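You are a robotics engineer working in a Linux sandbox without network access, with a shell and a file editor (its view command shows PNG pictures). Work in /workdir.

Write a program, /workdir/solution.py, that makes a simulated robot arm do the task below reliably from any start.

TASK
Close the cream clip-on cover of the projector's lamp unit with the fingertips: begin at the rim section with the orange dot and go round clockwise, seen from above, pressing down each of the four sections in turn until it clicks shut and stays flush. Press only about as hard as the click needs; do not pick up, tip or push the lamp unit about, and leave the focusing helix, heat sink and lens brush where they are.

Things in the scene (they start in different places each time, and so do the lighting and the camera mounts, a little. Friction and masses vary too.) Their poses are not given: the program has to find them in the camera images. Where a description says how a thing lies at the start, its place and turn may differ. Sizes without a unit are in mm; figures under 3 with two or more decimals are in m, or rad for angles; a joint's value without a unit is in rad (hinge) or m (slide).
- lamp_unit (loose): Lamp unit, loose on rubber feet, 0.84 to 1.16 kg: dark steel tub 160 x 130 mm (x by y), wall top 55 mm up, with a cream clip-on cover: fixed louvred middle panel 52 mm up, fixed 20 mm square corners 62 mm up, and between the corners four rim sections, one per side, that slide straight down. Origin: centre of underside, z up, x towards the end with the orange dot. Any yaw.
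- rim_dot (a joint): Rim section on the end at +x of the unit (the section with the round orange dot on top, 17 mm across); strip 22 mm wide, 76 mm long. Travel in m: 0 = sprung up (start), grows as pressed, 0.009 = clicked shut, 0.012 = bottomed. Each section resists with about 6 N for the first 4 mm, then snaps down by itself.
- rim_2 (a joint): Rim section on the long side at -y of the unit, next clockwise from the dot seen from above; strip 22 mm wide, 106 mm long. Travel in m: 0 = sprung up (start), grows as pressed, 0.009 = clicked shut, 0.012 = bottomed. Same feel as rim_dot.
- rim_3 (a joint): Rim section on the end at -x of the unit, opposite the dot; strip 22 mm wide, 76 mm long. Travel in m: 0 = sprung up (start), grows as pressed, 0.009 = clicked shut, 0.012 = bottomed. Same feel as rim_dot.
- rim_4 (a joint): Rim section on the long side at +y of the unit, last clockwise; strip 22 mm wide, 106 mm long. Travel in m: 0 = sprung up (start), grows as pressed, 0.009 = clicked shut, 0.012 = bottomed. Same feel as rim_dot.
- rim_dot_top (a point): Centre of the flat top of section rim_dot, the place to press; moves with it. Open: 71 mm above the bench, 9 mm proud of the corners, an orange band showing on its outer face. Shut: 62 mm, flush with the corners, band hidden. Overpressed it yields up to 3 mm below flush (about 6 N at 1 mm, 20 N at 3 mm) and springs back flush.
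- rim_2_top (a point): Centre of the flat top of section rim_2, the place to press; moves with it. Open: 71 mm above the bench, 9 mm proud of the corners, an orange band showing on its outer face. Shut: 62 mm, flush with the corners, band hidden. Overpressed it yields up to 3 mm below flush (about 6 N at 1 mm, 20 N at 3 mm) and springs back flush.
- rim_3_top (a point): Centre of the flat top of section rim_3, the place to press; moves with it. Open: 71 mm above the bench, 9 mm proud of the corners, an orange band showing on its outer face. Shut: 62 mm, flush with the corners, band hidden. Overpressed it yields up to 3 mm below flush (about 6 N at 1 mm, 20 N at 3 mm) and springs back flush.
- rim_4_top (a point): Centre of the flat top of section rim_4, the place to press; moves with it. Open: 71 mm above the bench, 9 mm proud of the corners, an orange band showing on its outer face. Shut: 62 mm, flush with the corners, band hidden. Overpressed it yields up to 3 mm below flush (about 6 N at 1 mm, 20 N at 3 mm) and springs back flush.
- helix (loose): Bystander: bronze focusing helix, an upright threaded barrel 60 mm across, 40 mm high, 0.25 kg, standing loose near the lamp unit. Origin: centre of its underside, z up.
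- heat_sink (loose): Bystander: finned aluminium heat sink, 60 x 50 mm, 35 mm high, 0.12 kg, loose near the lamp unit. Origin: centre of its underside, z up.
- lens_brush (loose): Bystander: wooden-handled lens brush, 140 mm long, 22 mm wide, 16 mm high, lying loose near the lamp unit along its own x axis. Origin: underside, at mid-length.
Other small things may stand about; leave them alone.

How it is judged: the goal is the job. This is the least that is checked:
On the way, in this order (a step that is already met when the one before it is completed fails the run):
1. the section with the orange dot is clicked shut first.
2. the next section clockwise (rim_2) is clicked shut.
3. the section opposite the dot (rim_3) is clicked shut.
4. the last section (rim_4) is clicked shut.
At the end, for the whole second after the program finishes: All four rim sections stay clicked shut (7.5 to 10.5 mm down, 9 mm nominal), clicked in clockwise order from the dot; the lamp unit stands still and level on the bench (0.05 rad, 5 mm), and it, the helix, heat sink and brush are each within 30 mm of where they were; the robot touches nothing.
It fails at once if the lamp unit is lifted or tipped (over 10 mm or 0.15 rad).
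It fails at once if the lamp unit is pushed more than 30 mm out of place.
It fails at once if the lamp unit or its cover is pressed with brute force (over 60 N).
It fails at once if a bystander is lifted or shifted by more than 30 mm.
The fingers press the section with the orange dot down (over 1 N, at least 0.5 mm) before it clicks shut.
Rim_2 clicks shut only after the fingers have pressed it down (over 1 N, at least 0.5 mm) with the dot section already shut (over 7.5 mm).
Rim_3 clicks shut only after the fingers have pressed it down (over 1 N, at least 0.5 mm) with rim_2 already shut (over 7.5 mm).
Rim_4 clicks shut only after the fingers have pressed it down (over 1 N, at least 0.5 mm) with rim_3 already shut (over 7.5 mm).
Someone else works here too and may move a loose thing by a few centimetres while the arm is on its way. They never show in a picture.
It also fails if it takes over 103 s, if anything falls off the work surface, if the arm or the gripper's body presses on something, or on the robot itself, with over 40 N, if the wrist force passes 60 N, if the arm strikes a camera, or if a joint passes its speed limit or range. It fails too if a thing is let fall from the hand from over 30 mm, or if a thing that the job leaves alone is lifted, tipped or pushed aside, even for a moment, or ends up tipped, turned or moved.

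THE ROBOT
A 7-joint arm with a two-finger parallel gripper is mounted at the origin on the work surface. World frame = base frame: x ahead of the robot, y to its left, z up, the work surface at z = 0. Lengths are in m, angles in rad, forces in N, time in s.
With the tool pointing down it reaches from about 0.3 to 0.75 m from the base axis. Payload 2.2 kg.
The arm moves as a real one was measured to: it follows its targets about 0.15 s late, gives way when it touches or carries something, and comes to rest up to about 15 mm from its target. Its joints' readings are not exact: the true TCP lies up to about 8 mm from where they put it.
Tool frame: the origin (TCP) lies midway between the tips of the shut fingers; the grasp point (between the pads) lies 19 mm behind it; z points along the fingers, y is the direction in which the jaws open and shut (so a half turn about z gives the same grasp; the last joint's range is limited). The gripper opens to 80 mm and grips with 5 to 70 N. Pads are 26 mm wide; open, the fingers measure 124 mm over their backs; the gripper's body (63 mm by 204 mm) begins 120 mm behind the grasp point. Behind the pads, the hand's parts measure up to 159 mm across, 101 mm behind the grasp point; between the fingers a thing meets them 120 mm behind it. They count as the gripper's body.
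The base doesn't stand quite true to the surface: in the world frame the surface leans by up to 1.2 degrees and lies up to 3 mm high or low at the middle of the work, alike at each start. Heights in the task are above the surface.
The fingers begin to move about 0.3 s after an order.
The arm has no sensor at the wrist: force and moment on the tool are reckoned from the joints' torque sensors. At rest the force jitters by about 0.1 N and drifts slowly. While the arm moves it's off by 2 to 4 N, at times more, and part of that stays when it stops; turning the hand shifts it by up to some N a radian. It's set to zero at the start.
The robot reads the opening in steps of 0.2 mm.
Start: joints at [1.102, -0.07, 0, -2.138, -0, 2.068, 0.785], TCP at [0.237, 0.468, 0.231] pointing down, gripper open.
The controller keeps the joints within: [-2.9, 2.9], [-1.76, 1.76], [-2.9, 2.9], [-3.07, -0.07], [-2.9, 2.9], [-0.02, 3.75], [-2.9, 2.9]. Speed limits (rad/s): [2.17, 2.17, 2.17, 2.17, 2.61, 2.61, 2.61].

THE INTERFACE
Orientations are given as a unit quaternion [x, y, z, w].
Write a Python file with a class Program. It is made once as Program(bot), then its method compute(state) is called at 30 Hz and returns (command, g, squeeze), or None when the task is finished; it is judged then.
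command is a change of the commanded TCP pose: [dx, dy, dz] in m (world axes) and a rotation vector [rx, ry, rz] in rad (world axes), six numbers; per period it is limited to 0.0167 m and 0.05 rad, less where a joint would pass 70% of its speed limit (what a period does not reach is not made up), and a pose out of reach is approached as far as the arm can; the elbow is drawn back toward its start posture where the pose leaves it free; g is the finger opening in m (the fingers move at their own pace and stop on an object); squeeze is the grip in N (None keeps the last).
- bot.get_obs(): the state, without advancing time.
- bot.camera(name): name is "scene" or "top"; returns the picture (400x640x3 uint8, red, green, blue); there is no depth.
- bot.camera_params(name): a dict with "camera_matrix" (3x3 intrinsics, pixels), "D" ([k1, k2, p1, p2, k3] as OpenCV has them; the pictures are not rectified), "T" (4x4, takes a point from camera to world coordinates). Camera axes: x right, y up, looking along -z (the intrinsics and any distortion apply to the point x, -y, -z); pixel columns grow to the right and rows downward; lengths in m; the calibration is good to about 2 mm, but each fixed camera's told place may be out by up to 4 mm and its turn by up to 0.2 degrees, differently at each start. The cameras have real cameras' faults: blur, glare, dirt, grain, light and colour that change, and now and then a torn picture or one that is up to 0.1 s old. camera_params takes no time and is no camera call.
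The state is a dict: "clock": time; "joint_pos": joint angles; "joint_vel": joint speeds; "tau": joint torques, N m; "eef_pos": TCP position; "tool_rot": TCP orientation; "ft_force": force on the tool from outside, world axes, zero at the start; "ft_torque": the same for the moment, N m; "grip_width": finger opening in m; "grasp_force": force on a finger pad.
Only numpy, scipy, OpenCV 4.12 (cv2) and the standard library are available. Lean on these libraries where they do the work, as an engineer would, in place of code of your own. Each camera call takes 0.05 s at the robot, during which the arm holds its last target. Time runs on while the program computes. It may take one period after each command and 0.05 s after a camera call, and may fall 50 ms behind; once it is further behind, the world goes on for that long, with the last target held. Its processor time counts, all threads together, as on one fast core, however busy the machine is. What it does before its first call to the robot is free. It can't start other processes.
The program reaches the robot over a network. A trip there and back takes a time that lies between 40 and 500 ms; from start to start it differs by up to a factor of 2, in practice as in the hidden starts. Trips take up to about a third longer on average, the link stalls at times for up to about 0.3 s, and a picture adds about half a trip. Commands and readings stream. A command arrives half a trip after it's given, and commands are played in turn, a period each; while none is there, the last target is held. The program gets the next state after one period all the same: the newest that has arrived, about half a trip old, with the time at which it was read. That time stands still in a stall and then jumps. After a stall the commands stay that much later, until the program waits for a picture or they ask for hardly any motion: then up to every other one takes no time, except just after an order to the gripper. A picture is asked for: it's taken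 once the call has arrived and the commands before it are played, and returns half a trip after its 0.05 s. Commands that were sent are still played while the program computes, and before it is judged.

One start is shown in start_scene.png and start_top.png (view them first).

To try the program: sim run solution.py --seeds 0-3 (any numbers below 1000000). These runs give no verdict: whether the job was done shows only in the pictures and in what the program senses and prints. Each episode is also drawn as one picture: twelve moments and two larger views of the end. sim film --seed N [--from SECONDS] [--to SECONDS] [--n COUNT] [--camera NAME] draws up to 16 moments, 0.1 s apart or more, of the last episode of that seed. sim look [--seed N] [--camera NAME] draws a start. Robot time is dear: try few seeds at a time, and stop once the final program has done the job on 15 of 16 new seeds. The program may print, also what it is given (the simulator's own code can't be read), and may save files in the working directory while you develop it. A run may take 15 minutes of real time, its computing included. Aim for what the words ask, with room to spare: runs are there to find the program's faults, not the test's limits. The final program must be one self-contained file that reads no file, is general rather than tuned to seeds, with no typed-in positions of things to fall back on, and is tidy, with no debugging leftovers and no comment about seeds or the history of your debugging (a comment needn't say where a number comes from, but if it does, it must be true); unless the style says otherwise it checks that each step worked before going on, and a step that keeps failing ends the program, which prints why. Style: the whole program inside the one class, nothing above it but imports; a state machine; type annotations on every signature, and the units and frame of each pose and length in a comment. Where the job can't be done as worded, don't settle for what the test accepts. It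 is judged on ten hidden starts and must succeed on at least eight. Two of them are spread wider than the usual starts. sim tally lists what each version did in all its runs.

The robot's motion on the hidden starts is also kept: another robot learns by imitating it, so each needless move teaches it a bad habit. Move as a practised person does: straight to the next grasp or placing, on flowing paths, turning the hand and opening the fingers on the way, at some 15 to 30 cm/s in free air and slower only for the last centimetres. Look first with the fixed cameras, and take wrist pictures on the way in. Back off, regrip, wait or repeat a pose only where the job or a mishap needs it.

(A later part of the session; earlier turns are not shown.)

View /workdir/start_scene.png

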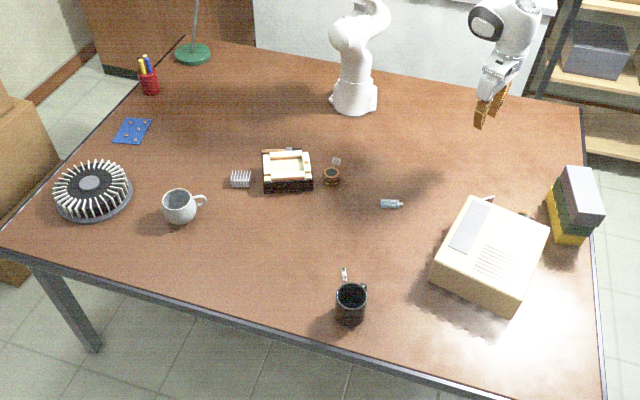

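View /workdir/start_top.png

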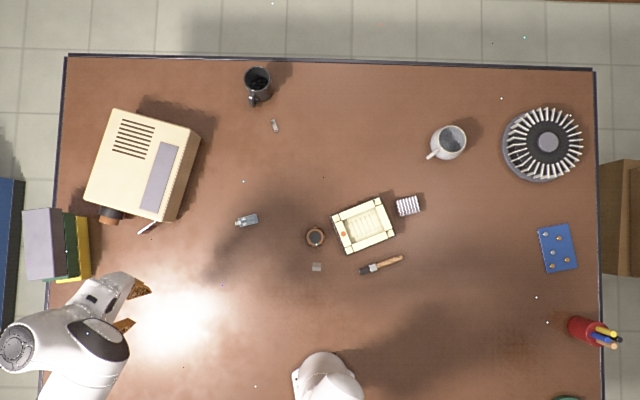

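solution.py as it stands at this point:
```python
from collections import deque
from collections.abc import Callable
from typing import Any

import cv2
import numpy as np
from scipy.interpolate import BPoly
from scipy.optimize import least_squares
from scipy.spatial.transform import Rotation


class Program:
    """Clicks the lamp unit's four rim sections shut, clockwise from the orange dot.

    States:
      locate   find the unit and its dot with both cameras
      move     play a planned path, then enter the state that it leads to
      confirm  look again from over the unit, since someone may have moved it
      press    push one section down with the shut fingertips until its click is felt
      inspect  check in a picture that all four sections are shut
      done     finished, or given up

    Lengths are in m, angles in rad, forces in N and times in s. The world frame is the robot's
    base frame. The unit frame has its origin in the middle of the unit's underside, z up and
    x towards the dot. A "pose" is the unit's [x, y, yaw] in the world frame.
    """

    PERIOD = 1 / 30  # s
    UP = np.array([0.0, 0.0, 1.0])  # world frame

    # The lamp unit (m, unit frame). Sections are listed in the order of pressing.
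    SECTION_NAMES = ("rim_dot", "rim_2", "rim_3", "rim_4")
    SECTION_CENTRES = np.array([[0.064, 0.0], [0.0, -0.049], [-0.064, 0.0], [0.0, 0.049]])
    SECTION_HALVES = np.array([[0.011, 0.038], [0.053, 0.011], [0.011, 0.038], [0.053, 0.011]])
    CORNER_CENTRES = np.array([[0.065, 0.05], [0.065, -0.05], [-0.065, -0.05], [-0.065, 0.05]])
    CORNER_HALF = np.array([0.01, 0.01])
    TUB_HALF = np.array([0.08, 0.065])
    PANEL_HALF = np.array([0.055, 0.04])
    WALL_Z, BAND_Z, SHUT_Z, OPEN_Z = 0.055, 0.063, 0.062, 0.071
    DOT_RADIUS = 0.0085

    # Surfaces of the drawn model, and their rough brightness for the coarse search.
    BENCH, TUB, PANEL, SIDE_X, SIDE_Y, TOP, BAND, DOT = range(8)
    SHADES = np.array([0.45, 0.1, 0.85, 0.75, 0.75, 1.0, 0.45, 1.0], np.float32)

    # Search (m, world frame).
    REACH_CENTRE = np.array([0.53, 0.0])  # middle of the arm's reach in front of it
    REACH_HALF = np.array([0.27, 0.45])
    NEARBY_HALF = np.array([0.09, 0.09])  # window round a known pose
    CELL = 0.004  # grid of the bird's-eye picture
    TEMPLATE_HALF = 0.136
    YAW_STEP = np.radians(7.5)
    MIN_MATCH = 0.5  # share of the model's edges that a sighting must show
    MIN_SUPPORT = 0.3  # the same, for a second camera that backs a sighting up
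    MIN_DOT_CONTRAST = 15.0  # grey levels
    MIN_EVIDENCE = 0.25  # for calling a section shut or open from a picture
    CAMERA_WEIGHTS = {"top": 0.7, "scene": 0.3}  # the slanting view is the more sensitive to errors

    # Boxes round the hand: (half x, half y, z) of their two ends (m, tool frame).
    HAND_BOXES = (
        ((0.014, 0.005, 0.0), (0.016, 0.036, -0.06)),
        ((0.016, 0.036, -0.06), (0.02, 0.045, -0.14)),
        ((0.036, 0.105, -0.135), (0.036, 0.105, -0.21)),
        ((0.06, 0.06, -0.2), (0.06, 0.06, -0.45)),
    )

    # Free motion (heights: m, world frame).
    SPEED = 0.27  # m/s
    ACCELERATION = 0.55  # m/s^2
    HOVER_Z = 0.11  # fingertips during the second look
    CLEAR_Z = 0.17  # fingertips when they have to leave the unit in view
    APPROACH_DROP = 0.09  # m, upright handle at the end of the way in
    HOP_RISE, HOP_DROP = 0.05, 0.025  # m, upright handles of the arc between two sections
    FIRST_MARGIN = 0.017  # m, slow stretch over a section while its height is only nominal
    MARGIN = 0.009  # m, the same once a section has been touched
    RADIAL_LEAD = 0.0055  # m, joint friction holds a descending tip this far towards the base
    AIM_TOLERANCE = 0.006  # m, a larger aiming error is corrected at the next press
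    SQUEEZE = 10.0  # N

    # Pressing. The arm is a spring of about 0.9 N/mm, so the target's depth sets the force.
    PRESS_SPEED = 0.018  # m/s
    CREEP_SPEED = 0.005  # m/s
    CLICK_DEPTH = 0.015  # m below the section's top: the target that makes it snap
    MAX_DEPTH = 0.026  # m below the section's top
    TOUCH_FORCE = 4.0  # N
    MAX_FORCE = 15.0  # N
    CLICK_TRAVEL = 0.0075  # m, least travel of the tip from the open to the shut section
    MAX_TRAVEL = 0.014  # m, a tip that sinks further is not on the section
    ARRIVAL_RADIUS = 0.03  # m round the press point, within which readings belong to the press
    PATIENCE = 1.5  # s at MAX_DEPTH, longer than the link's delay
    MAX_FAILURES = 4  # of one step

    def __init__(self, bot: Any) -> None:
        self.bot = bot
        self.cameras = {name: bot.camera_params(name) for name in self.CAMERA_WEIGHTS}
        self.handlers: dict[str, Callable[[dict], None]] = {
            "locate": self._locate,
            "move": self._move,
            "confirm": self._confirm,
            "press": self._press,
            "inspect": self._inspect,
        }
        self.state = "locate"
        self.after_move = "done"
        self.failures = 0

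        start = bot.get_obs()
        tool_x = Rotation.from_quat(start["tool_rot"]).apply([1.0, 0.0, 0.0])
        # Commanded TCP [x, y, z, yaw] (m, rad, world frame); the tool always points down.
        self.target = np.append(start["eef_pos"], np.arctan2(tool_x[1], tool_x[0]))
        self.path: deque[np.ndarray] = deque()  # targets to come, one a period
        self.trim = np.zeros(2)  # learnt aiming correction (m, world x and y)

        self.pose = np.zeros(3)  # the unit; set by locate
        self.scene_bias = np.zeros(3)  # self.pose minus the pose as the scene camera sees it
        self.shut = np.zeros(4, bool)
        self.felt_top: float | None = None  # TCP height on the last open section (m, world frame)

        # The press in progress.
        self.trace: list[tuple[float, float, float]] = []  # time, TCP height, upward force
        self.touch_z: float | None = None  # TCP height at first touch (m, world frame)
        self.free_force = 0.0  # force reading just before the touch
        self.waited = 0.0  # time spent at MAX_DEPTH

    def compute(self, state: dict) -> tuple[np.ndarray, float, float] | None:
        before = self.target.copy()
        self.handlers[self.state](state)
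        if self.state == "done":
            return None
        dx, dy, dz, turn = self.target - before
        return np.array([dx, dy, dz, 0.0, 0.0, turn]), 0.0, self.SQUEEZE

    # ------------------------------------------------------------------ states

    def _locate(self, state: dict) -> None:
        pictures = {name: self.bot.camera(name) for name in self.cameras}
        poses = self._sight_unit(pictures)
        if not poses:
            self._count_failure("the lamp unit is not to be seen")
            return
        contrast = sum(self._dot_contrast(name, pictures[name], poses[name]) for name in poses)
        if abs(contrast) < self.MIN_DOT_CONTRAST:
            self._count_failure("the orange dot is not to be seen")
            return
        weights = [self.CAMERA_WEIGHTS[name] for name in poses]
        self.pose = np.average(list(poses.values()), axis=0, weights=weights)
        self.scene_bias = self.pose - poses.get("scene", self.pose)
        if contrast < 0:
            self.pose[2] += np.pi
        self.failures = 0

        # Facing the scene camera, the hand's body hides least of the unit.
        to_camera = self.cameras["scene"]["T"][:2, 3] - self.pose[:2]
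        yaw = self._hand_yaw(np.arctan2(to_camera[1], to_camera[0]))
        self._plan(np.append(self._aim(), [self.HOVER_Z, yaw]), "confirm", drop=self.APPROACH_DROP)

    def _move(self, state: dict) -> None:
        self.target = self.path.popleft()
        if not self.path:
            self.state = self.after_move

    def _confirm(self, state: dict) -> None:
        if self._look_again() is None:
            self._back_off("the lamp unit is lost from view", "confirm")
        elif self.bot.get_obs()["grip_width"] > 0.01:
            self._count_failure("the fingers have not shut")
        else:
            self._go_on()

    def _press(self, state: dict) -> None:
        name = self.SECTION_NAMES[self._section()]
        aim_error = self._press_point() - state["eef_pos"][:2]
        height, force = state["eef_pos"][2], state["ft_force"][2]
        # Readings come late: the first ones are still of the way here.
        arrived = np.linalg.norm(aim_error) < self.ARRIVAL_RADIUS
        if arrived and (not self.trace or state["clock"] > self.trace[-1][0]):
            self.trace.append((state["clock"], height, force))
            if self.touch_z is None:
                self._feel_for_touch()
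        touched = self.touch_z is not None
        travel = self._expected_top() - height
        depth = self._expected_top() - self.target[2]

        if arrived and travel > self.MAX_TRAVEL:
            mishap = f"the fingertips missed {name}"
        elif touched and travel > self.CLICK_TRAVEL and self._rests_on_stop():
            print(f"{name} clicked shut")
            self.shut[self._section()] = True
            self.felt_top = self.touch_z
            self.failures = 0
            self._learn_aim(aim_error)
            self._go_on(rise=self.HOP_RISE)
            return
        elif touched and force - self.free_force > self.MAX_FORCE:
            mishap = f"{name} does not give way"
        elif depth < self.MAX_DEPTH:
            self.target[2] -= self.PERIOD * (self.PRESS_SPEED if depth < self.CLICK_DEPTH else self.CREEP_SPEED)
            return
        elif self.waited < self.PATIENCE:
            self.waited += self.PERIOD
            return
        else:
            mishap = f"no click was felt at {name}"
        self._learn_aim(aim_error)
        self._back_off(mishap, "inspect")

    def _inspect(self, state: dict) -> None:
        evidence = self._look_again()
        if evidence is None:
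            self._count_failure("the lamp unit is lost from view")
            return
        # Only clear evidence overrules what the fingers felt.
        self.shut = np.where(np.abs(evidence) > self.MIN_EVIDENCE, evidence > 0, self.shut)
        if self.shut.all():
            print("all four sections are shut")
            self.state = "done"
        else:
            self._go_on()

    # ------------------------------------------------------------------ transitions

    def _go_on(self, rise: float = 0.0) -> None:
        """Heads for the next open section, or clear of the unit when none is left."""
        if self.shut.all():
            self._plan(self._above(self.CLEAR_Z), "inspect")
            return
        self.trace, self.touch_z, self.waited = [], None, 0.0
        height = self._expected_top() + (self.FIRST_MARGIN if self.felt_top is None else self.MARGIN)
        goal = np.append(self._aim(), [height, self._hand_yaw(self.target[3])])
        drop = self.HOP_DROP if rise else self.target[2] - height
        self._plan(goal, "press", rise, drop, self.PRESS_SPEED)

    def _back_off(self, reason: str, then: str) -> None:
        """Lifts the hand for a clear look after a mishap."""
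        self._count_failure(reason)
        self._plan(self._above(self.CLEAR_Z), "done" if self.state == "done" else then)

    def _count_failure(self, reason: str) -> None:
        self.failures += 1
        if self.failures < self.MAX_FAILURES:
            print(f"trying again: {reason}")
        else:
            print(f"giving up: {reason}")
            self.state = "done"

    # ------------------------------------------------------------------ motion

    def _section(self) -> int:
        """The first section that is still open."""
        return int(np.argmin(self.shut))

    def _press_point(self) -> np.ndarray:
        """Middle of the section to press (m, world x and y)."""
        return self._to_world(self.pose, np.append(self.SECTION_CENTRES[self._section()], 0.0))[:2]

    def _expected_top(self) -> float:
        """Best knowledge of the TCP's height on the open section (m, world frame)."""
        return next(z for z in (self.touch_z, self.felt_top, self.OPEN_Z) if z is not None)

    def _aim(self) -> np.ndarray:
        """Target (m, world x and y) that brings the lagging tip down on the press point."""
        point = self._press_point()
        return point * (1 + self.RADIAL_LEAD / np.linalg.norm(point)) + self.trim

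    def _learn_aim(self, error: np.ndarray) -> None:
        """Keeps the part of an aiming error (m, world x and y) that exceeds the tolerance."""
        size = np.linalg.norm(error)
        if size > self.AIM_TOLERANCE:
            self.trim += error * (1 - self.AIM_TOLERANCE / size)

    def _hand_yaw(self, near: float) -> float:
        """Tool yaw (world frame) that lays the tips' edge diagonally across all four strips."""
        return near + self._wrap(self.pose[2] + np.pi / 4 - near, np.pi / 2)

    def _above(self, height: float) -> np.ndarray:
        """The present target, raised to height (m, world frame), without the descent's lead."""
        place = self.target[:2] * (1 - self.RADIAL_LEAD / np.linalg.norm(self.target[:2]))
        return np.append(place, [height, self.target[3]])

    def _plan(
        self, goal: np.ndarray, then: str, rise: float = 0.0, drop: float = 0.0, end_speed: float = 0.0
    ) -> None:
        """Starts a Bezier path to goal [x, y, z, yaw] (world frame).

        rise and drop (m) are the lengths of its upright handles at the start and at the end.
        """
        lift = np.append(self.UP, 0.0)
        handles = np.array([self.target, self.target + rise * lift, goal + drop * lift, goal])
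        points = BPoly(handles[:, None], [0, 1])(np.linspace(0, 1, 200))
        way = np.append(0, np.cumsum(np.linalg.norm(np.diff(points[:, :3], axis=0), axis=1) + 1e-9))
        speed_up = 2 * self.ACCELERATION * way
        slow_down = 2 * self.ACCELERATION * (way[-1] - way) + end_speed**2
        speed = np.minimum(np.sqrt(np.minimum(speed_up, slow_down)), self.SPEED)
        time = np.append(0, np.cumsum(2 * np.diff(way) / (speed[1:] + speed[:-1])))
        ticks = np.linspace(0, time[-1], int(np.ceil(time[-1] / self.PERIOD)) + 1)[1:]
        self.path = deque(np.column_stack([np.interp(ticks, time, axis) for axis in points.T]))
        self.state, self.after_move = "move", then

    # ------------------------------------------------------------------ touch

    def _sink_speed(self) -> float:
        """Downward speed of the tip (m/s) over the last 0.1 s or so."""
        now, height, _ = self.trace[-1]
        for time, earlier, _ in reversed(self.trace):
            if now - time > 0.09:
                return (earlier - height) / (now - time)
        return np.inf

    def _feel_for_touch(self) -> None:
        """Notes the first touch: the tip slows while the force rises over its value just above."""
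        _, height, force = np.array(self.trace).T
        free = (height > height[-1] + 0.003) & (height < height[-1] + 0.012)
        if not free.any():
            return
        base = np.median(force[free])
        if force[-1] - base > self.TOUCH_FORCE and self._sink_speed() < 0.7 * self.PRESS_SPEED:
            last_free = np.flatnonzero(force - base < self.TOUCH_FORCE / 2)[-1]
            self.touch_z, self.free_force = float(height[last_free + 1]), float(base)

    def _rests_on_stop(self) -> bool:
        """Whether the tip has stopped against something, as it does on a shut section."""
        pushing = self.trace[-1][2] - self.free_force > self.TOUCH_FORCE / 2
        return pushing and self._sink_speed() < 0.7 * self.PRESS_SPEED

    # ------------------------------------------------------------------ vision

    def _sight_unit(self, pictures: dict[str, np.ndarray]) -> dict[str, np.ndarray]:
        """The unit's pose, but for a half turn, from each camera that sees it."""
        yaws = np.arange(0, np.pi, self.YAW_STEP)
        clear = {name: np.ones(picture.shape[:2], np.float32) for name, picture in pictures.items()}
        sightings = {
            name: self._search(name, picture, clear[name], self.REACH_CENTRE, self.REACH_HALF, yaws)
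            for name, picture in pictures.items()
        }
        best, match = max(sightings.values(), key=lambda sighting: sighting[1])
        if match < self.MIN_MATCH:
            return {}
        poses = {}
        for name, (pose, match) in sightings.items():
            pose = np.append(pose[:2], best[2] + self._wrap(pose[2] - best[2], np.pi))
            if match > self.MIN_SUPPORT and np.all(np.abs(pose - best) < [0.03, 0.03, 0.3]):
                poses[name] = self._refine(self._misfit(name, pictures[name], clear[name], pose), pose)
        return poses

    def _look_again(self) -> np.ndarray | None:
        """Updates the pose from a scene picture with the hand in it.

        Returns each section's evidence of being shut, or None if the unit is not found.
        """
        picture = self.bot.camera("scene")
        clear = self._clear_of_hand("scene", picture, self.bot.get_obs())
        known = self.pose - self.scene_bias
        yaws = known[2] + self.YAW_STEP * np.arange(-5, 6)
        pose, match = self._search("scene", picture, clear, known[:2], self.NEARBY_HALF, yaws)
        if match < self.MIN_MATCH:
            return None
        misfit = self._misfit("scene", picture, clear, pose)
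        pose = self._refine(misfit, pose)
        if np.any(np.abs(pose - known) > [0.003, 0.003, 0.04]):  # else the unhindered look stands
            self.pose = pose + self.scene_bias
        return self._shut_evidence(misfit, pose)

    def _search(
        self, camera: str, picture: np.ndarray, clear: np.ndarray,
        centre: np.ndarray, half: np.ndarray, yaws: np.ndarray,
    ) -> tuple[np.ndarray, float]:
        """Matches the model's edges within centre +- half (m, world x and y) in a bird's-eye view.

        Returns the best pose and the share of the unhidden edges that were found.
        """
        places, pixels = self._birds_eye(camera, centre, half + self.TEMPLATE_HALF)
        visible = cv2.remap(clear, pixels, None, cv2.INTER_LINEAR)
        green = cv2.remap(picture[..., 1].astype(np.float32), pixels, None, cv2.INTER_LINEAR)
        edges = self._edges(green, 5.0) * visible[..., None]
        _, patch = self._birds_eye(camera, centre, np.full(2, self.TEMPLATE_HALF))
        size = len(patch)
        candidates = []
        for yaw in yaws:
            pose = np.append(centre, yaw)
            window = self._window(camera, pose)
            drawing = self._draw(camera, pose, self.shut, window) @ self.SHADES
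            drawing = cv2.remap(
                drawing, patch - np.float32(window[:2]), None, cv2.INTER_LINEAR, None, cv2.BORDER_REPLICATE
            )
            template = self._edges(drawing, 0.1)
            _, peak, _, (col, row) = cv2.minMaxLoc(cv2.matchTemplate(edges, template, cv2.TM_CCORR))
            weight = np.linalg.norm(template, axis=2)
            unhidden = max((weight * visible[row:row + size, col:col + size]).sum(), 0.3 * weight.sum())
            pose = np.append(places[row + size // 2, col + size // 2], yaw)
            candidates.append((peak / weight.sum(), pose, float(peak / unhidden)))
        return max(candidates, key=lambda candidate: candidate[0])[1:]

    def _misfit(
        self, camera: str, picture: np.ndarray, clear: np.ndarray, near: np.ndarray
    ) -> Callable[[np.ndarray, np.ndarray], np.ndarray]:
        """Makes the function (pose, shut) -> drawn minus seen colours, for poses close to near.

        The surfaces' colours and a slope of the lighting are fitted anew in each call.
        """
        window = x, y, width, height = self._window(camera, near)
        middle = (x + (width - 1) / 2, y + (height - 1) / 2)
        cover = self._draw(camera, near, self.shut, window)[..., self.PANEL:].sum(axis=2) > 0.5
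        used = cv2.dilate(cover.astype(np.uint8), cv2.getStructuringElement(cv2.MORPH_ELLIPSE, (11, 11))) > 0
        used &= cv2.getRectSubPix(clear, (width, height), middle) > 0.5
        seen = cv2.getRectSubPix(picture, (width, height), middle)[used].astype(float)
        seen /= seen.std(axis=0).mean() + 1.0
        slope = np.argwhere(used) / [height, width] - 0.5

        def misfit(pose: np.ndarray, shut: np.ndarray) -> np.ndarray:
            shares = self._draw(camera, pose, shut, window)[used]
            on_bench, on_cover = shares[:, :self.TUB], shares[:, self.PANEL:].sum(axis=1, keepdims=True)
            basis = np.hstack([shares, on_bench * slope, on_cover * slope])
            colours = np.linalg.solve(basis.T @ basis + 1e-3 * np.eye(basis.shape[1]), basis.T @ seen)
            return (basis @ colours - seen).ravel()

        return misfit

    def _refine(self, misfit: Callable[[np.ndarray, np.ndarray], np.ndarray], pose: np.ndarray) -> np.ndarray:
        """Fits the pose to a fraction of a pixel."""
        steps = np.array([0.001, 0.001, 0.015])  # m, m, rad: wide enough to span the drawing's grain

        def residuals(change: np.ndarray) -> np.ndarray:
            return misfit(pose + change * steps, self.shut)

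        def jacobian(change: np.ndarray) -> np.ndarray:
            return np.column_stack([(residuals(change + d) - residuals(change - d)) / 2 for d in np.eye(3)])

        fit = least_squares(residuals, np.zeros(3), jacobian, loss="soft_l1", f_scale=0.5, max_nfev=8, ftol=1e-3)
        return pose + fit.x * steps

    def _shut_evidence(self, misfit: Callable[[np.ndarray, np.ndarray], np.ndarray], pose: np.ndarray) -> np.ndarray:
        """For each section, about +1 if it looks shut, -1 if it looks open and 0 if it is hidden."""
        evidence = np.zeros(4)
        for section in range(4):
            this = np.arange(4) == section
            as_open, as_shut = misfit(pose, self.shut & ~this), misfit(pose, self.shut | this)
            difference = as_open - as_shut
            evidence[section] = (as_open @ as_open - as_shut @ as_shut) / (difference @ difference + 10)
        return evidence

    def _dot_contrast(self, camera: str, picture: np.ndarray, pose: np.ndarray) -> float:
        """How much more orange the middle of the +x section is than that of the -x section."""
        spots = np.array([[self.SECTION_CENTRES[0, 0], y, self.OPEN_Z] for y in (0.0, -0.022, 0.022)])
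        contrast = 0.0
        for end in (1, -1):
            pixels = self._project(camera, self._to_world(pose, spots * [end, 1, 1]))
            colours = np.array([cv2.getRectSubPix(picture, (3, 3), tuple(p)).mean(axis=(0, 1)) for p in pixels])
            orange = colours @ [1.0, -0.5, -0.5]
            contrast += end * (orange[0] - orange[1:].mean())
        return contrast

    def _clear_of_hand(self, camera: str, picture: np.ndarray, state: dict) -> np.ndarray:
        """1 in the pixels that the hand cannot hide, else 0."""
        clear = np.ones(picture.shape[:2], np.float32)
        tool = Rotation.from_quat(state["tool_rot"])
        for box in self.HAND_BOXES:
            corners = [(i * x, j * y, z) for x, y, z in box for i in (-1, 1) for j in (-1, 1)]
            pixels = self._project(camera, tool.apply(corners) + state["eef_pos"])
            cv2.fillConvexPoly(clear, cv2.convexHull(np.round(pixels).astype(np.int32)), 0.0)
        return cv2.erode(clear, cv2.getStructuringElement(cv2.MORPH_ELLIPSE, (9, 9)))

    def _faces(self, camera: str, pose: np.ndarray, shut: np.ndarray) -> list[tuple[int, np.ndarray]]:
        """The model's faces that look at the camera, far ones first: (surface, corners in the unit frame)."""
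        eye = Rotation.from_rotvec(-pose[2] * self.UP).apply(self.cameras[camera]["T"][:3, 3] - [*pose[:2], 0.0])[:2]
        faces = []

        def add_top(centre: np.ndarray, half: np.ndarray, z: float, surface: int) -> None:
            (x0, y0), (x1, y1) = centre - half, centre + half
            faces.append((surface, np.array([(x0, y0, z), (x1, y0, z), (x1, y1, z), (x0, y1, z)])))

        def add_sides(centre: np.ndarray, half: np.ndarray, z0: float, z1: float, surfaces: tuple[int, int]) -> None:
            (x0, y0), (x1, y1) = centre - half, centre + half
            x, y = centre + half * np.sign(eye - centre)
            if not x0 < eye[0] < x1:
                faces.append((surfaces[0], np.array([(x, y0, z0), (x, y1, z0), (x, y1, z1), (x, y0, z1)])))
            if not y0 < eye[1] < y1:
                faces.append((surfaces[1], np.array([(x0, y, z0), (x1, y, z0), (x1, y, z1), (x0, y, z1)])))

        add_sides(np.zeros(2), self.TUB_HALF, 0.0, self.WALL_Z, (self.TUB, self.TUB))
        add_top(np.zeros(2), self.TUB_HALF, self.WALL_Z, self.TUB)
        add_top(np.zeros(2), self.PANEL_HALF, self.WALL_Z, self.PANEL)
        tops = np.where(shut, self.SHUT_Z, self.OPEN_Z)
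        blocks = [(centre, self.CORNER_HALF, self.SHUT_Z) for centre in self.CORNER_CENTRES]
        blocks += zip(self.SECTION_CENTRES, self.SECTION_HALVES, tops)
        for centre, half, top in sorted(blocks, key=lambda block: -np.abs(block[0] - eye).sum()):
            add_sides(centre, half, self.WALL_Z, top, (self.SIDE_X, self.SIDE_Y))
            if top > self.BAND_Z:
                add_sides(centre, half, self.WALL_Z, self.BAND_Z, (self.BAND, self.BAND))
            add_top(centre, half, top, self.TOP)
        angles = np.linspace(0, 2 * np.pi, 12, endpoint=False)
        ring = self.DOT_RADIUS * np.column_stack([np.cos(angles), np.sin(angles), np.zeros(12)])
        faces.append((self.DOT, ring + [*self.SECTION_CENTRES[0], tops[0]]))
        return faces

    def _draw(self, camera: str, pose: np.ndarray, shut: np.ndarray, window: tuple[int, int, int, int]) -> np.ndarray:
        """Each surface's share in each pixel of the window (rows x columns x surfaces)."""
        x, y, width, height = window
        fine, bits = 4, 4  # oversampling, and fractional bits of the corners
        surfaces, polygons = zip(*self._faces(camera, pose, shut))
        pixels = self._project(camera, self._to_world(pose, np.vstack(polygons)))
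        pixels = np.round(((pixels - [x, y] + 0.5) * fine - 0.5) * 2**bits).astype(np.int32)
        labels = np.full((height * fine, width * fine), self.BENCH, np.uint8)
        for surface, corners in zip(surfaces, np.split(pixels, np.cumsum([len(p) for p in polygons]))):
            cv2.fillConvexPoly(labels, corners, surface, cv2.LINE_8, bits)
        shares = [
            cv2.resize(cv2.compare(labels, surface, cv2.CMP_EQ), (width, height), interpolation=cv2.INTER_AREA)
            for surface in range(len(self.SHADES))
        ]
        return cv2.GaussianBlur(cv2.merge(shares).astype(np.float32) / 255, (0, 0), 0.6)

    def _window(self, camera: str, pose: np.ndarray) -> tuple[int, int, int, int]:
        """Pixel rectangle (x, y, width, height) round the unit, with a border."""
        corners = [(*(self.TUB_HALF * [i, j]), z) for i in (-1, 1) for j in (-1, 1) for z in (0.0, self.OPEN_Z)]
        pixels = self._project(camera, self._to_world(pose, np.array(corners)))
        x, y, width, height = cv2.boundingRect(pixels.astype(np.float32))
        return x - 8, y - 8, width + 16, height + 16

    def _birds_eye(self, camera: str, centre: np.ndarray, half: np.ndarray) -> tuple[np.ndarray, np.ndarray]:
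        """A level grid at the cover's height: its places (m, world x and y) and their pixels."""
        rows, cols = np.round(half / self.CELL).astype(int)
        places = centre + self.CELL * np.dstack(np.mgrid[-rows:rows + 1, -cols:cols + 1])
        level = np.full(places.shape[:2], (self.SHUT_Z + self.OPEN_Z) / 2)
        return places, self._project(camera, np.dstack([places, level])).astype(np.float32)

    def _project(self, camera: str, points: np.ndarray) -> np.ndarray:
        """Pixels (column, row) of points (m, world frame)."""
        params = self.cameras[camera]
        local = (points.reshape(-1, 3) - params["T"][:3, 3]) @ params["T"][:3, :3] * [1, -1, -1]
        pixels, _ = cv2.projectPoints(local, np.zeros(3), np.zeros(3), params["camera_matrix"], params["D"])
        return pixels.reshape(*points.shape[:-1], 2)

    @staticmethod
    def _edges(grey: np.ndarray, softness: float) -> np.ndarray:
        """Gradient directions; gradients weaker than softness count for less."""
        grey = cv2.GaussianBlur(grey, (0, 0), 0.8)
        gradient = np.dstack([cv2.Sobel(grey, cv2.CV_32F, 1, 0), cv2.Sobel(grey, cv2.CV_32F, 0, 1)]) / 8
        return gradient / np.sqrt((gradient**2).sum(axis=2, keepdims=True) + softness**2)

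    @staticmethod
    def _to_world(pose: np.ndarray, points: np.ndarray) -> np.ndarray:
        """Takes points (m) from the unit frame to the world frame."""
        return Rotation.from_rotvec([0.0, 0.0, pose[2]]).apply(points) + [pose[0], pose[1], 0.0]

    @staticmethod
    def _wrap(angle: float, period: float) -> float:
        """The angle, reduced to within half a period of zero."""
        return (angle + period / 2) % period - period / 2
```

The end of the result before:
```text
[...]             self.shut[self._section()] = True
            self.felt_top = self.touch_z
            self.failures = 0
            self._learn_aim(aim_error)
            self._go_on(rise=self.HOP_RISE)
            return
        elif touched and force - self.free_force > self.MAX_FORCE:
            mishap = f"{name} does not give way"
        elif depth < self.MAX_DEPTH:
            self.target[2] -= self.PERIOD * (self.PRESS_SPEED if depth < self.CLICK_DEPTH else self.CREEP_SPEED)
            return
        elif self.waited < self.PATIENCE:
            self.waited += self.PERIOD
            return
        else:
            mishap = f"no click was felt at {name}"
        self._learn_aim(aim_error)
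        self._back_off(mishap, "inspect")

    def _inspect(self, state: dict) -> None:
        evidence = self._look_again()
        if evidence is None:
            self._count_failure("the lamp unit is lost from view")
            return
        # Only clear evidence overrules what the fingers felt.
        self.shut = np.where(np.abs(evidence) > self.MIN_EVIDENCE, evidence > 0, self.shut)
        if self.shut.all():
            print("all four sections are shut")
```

```bash
cd /workdir; python3 - <<'E'
s=open('solution.py').read()
def rep(a,b):
    global s
    assert s.count(a)==1,a
    s=s.replace(a,b)
rep('''        if np.any(np.abs(pose - known) > [0.003, 0.003, 0.04]):  # else the unhindered look stands
''','''        if np.any(np.abs(pose - known) > self.POSE_NOISE):
            print(f"the lamp unit has moved by {1000 * np.linalg.norm((pose - known)[:2]):.0f} mm")
''')
rep("    MIN_MATCH =","    POSE_NOISE = np.array([0.003, 0.003, 0.04])  # m, m, rad: a smaller change is not a move\n    MIN_MATCH =")
rep("    # Pressing. The arm","    # Pressing. The arm")
rep("        self.free_force = 0.0  # force reading just before the touch\n        self.waited = 0.0  # time spent at MAX_DEPTH","        self.free_force = 0.0  # N, upward force reading just before the touch\n        self.waited = 0.0  # s spent at MAX_DEPTH")
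rep("# time, TCP height, upward force","# time (s), TCP height (m, world), upward force (N)")
rep("        free = (height > height[-1] + 0.003) & (height < height[-1] + 0.012)","        free = (height > height[-1] + 0.003) & (height < height[-1] + 0.012)  # 3 to 12 mm higher up")
rep('''["grip_width"] > 0.01:''','''["grip_width"] > self.MAX_GAP:''')
rep("    SQUEEZE = 10.0  # N\n","    SQUEEZE = 10.0  # N\n    MAX_GAP = 0.01  # m between fingers that count as shut\n")
rep("        self.pose = np.zeros(3)  # the unit; set by locate","        self.pose = np.zeros(3)  # the unit (m, m, rad, world frame); set by locate")
open('solution.py','w').write(s)
E
sim run solution.py --seeds 100-103
```

```text
seed 100: ran (19.91 s, 0.7 s of it while the program computed)
  peaks (forces smoothed over 0.04 s; joint_speed as a share of its limit): {'wrist_N': 8.93, 'joint_speed': 0.32}
  printed:
    rim_dot clicked shut
    rim_2 clicked shut
    rim_3 clicked shut
    rim_4 clicked shut
    all four sections are shut
seed 101: ran (20.48 s, 0.67 s of it while the program computed)
  peaks (forces smoothed over 0.04 s; joint_speed as a share of its limit): {'wrist_N': 8.71, 'joint_speed': 0.33}
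  printed:
    rim_dot clicked shut
    rim_2 clicked shut
    rim_3 clicked shut
    rim_4 clicked shut
    all four sections are shut
seed 102: ran (20.8 s, 0.57 s of it while the program computed)
  peaks (forces smoothed over 0.04 s; joint_speed as a share of its limit): {'wrist_N': 9.33, 'joint_speed': 0.27}
  printed:
    rim_dot clicked shut
    rim_2 clicked shut
    rim_3 clicked shut
    rim_4 clicked shut
    all four sections are shut
seed 103: ran (20.84 s, 0.64 s of it while the program computed)
  peaks (forces smoothed over 0.04 s; joint_speed as a share of its limit): {'wrist_N': 10.35, 'joint_speed': 0.27}
  printed:
    rim_dot clicked shut
    rim_2 clicked shut
    rim_3 clicked shut
    rim_4 clicked shut
    all four sections are shut
seed 100 drawn, picture: /workdir/pics/film_14_100.png
seed 101 drawn, picture: /workdir/pics/film_14_101.png
seed 102 drawn, picture: /workdir/pics/film_14_102.png
seed 103 drawn, picture: /workdir/pics/film_14_103.png
4 run
```

View /workdir/pics/film_14_101.png

```bash
cd /workdir; sim run solution.py --seeds 104-109
```

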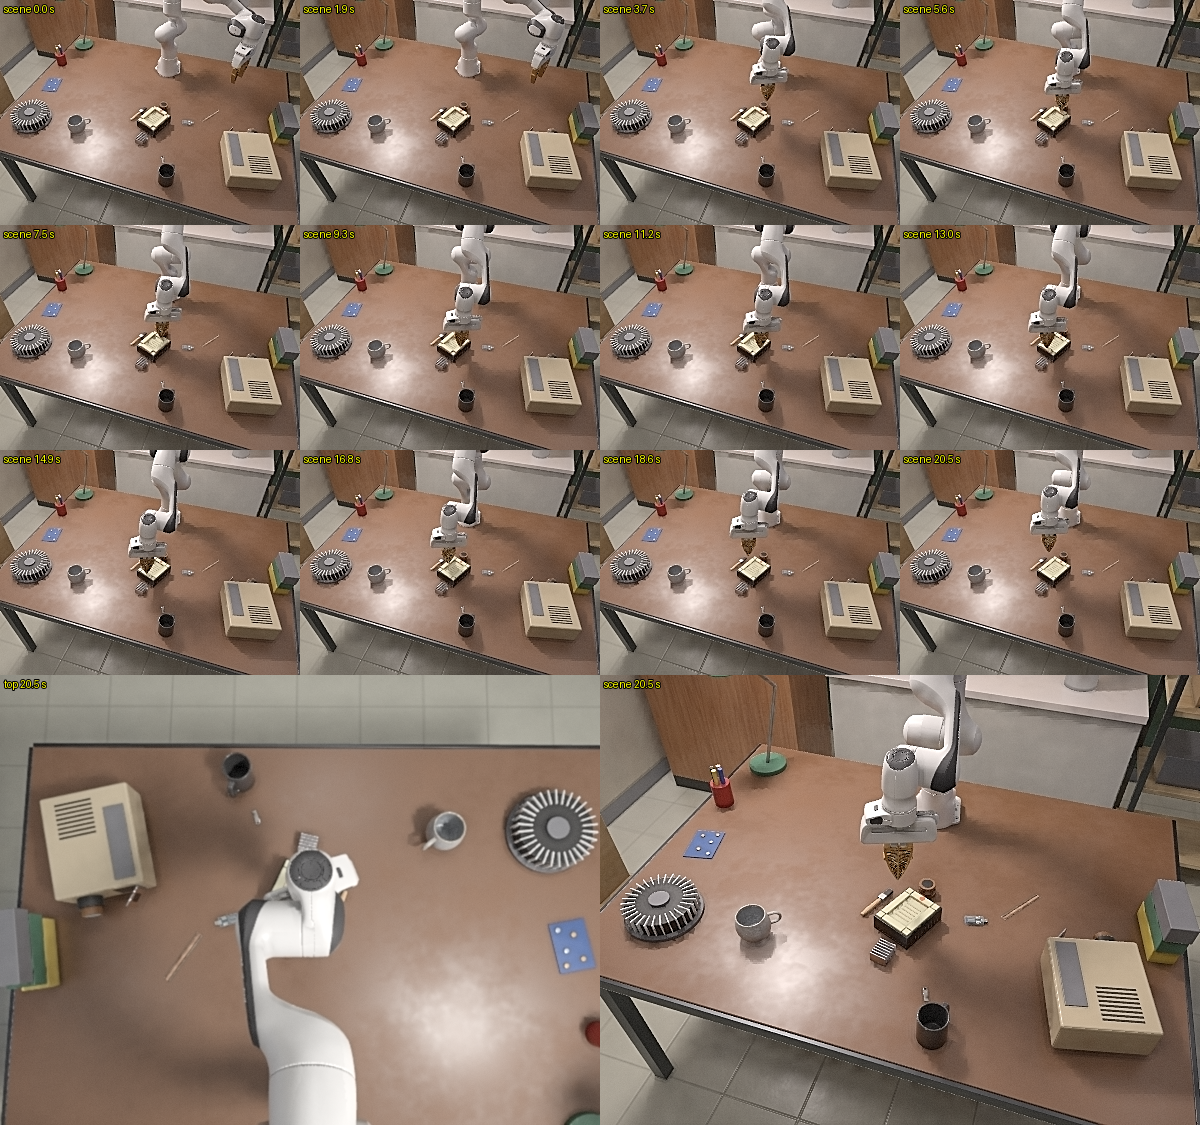

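```text
seed 104: ran (20.17 s, 0.6 s of it while the program computed)
  peaks (forces smoothed over 0.04 s; joint_speed as a share of its limit): {'wrist_N': 9.29, 'joint_speed': 0.27}
  printed:
    rim_dot clicked shut
    rim_2 clicked shut
    rim_3 clicked shut
    rim_4 clicked shut
    all four sections are shut
seed 105: ran (20.33 s, 0.64 s of it while the program computed)
  peaks (forces smoothed over 0.04 s; joint_speed as a share of its limit): {'wrist_N': 10.63, 'joint_speed': 0.24}
  printed:
    rim_dot clicked shut
    rim_2 clicked shut
    rim_3 clicked shut
    rim_4 clicked shut
    all four sections are shut
seed 106: ran (20.58 s, 0.57 s of it while the program computed)
  peaks (forces smoothed over 0.04 s; joint_speed as a share of its limit): {'wrist_N': 8.91, 'joint_speed': 0.29}
  printed:
    rim_dot clicked shut
    rim_2 clicked shut
    rim_3 clicked shut
    rim_4 clicked shut
    all four sections are shut
seed 107: ran (21.91 s, 0.67 s of it while the program computed)
  peaks (forces smoothed over 0.04 s; joint_speed as a share of its limit): {'wrist_N': 9.75, 'joint_speed': 0.36}
  printed:
    rim_dot clicked shut
    rim_2 clicked shut
    rim_3 clicked shut
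    rim_4 clicked shut
    all four sections are shut
seed 108: ran (21.52 s, 0.68 s of it while the program computed)
  peaks (forces smoothed over 0.04 s; joint_speed as a share of its limit): {'wrist_N': 9.2, 'joint_speed': 0.38}
  printed:
    rim_dot clicked shut
    rim_2 clicked shut
    rim_3 clicked shut
    rim_4 clicked shut
    all four sections are shut
seed 109: ran (19.65 s, 0.63 s of it while the program computed)
  peaks (forces smoothed over 0.04 s; joint_speed as a share of its limit): {'wrist_N': 8.57, 'joint_speed': 0.27}
  printed:
    rim_dot clicked shut
    rim_2 clicked shut
    rim_3 clicked shut
    rim_4 clicked shut
    all four sections are shut
seed 104 drawn, picture: /workdir/pics/film_20_104.png
seed 105 drawn, picture: /workdir/pics/film_20_105.png
seed 106 drawn, picture: /workdir/pics/film_20_106.png
seed 107 drawn, picture: /workdir/pics/film_20_107.png
seed 108 drawn, picture: /workdir/pics/film_20_108.png
seed 109 drawn, picture: /workdir/pics/film_20_109.png
6 run
```

```bash
cd /workdir; sim run solution.py --seeds 110-115; sim tally; python3 - <<'E'
import cv2,glob,numpy as np
T=[]
for s in range(100,116):
    im=cv2.imread(glob.glob(f'pics/film_*_{s}.png')[0])
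    a=cv2.resize(im[85:165,95:215],None,fx=4,fy=4,interpolation=cv2.INTER_CUBIC)
    b=cv2.resize(im[675+170:675+330,600+190:600+430],None,fx=2,fy=2,interpolation=cv2.INTER_CUBIC)
    t=np.hstack([a,b]);cv2.putText(t,str(s),(5,20),0,.7,(0,255,255),2);T.append(t)
for k in(0,1):cv2.imwrite(f'dev/end{k}.png',np.vstack([np.hstack(T[k*8+i*2:k*8+i*2+2]) for i in range(4)]))
E
```

View /workdir/dev/end0.png

View /workdir/dev/end1.png

```text
seed 110: ran (21.67 s, 0.6 s of it while the program computed)
  peaks (forces smoothed over 0.04 s; joint_speed as a share of its limit): {'wrist_N': 8.64, 'joint_speed': 0.3}
  printed:
    rim_dot clicked shut
    rim_2 clicked shut
    rim_3 clicked shut
    rim_4 clicked shut
    all four sections are shut
seed 111: ran (20.02 s, 0.54 s of it while the program computed)
  peaks (forces smoothed over 0.04 s; joint_speed as a share of its limit): {'wrist_N': 9.35, 'joint_speed': 0.26}
  printed:
    rim_dot clicked shut
    rim_2 clicked shut
    rim_3 clicked shut
    rim_4 clicked shut
    all four sections are shut
seed 112: ran (20.66 s, 0.63 s of it while the program computed)
  peaks (forces smoothed over 0.04 s; joint_speed as a share of its limit): {'wrist_N': 9.52, 'joint_speed': 0.34}
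  printed:
    rim_dot clicked shut
    rim_2 clicked shut
    rim_3 clicked shut
    rim_4 clicked shut
    all four sections are shut
seed 113: ran (21.96 s, 0.51 s of it while the program computed)
  peaks (forces smoothed over 0.04 s; joint_speed as a share of its limit): {'wrist_N': 10.61, 'joint_speed': 0.31}
  printed:
    rim_dot clicked shut
    rim_2 clicked shut
    rim_3 clicked shut
    rim_4 clicked shut
    all four sections are shut
seed 114: ran (21.62 s, 0.64 s of it while the program computed)
  peaks (forces smoothed over 0.04 s; joint_speed as a share of its limit): {'wrist_N': 11.14, 'joint_speed': 0.31}
  printed:
    rim_dot clicked shut
    rim_2 clicked shut
    rim_3 clicked shut
    rim_4 clicked shut
    all four sections are shut
seed 115: ran (20.93 s, 0.77 s of it while the program computed)
  peaks (forces smoothed over 0.04 s; joint_speed as a share of its limit): {'wrist_N': 11.43, 'joint_speed': 0.29}
  printed:
    rim_dot clicked shut
    rim_2 clicked shut
    rim_3 clicked shut
    rim_4 clicked shut
    all four sections are shut
seed 110 drawn, picture: /workdir/pics/film_26_110.png
seed 111 drawn, picture: /workdir/pics/film_26_111.png
seed 112 drawn, picture: /workdir/pics/film_26_112.png
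seed 113 drawn, picture: /workdir/pics/film_26_113.png
seed 114 drawn, picture: /workdir/pics/film_26_114.png
seed 115 drawn, picture: /workdir/pics/film_26_115.png
6 run
version 1, dev/probe.py: 2 runs, on seeds 0-1; peak wrist force 0 N, highest fall 0 mm, largest shift of a thing to be left alone 0 mm
version 2, dev/p2.py: 2 runs, on seeds 0-1; peak wrist force 24 N, highest fall 0 mm, largest shift of a thing to be left alone 0 mm
version 3, dev/logged.py: 4 runs, on seeds 2-5; peak wrist force 12 N, highest fall 0 mm, largest shift of a thing to be left alone 0 mm
version 4, dev/logged.py: 2 runs, on seeds 9,11; peak wrist force 19 N, highest fall 0 mm, largest shift of a thing to be left alone 0 mm
version 5, solution.py as it stands: 16 runs, on seeds 100-115; peak wrist force 11 N, highest fall 0 mm, largest shift of a thing to be left alone 0 mm
```

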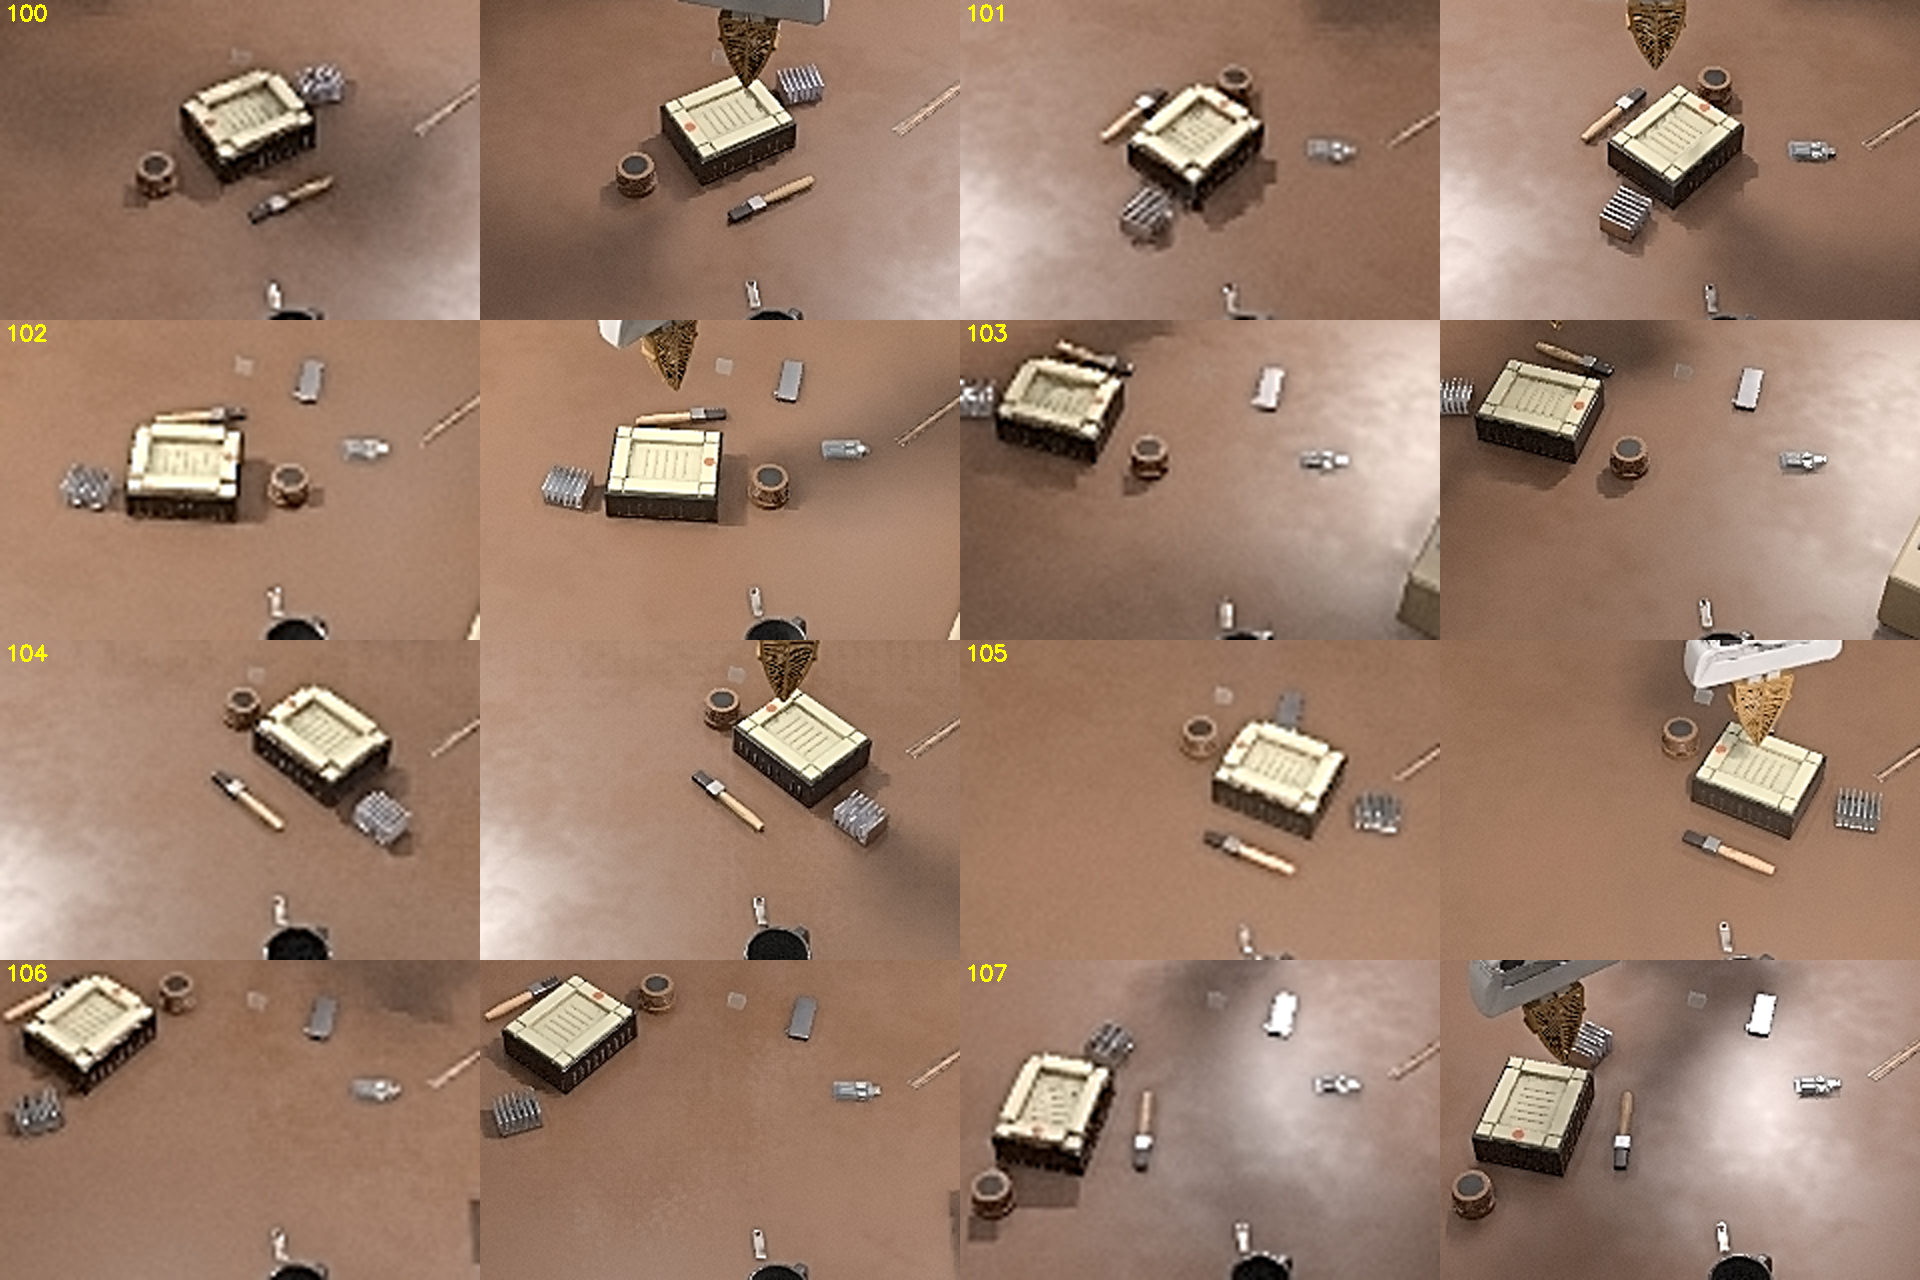

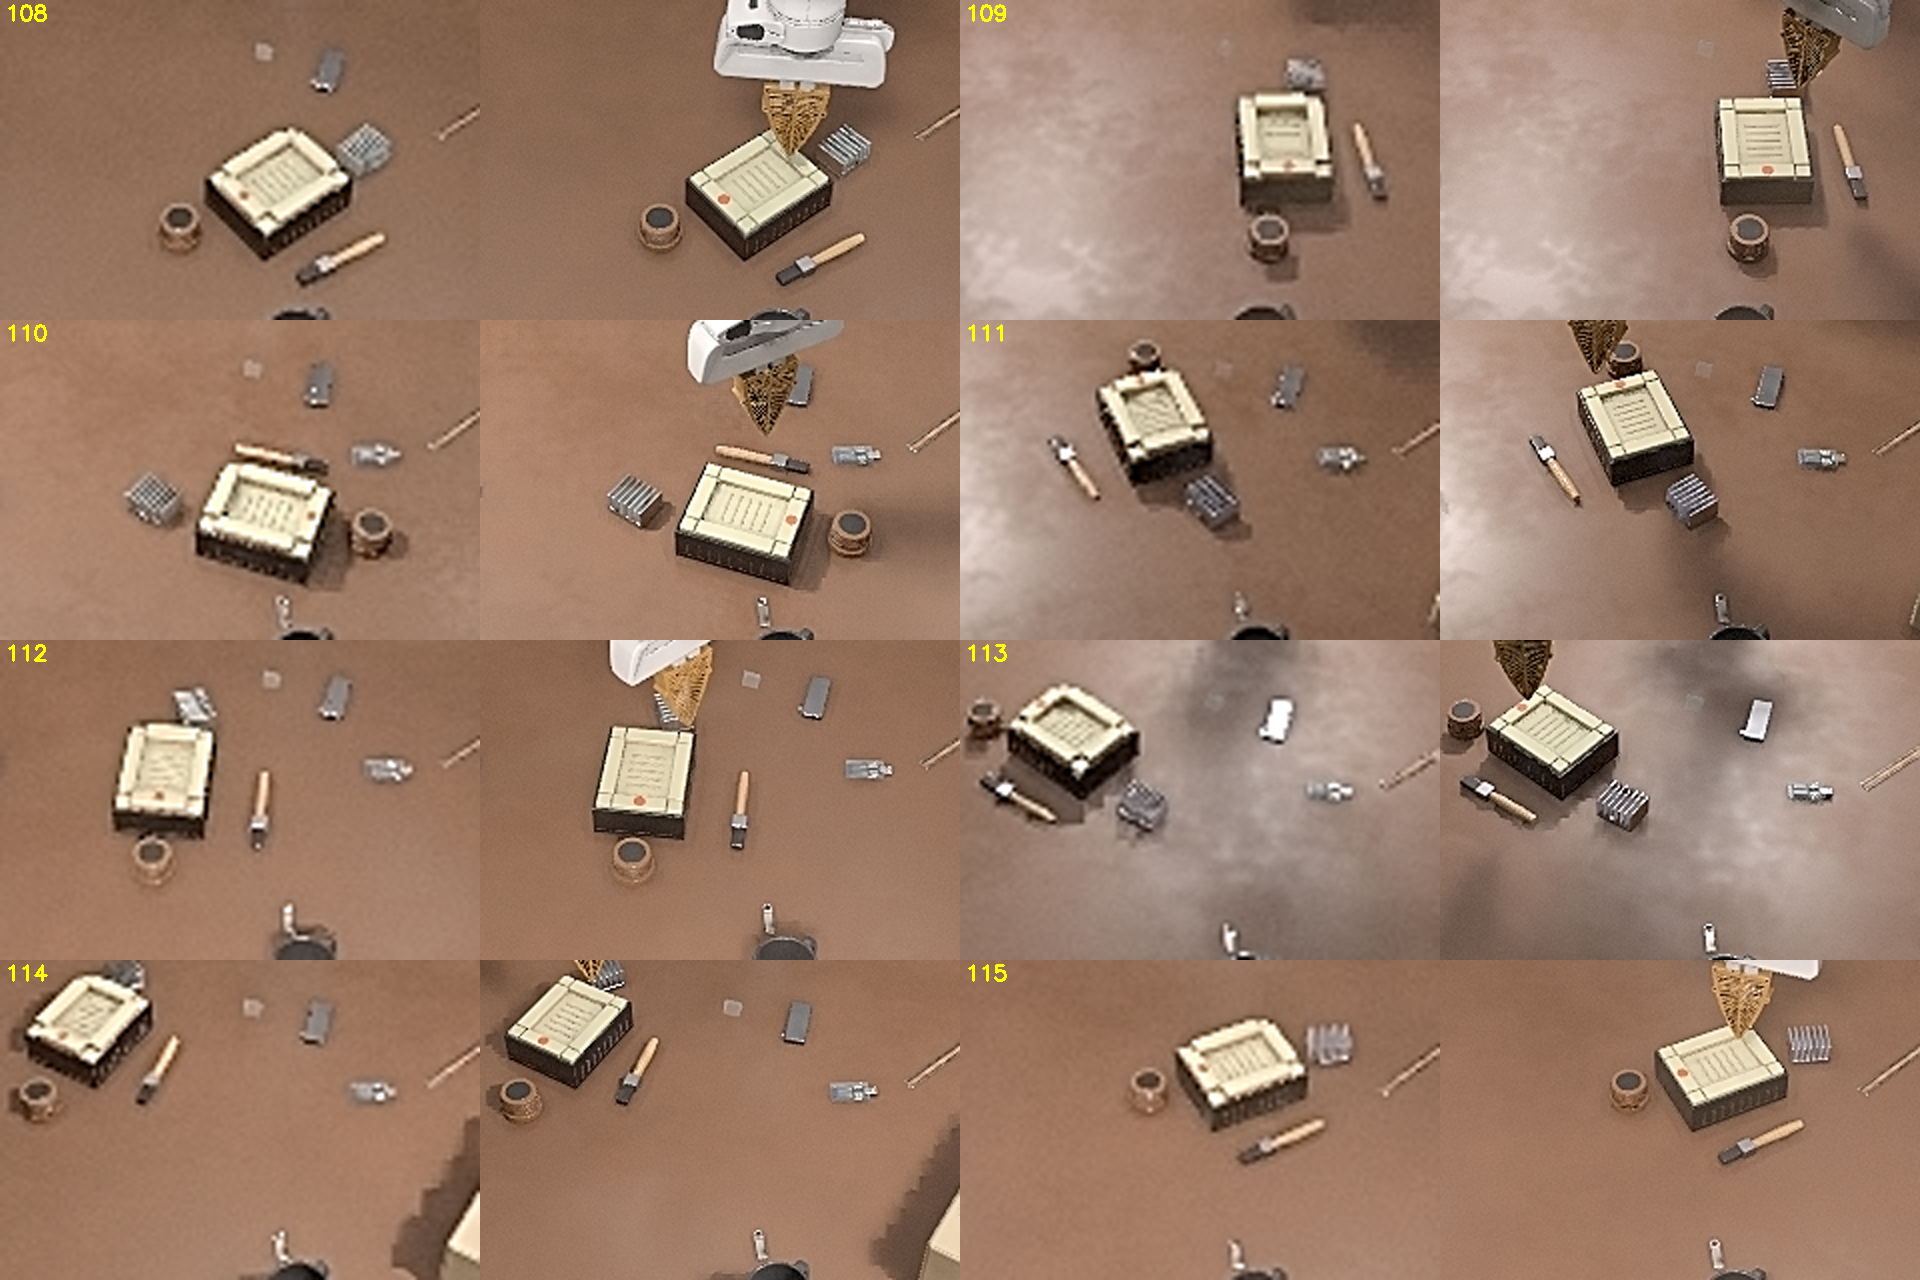

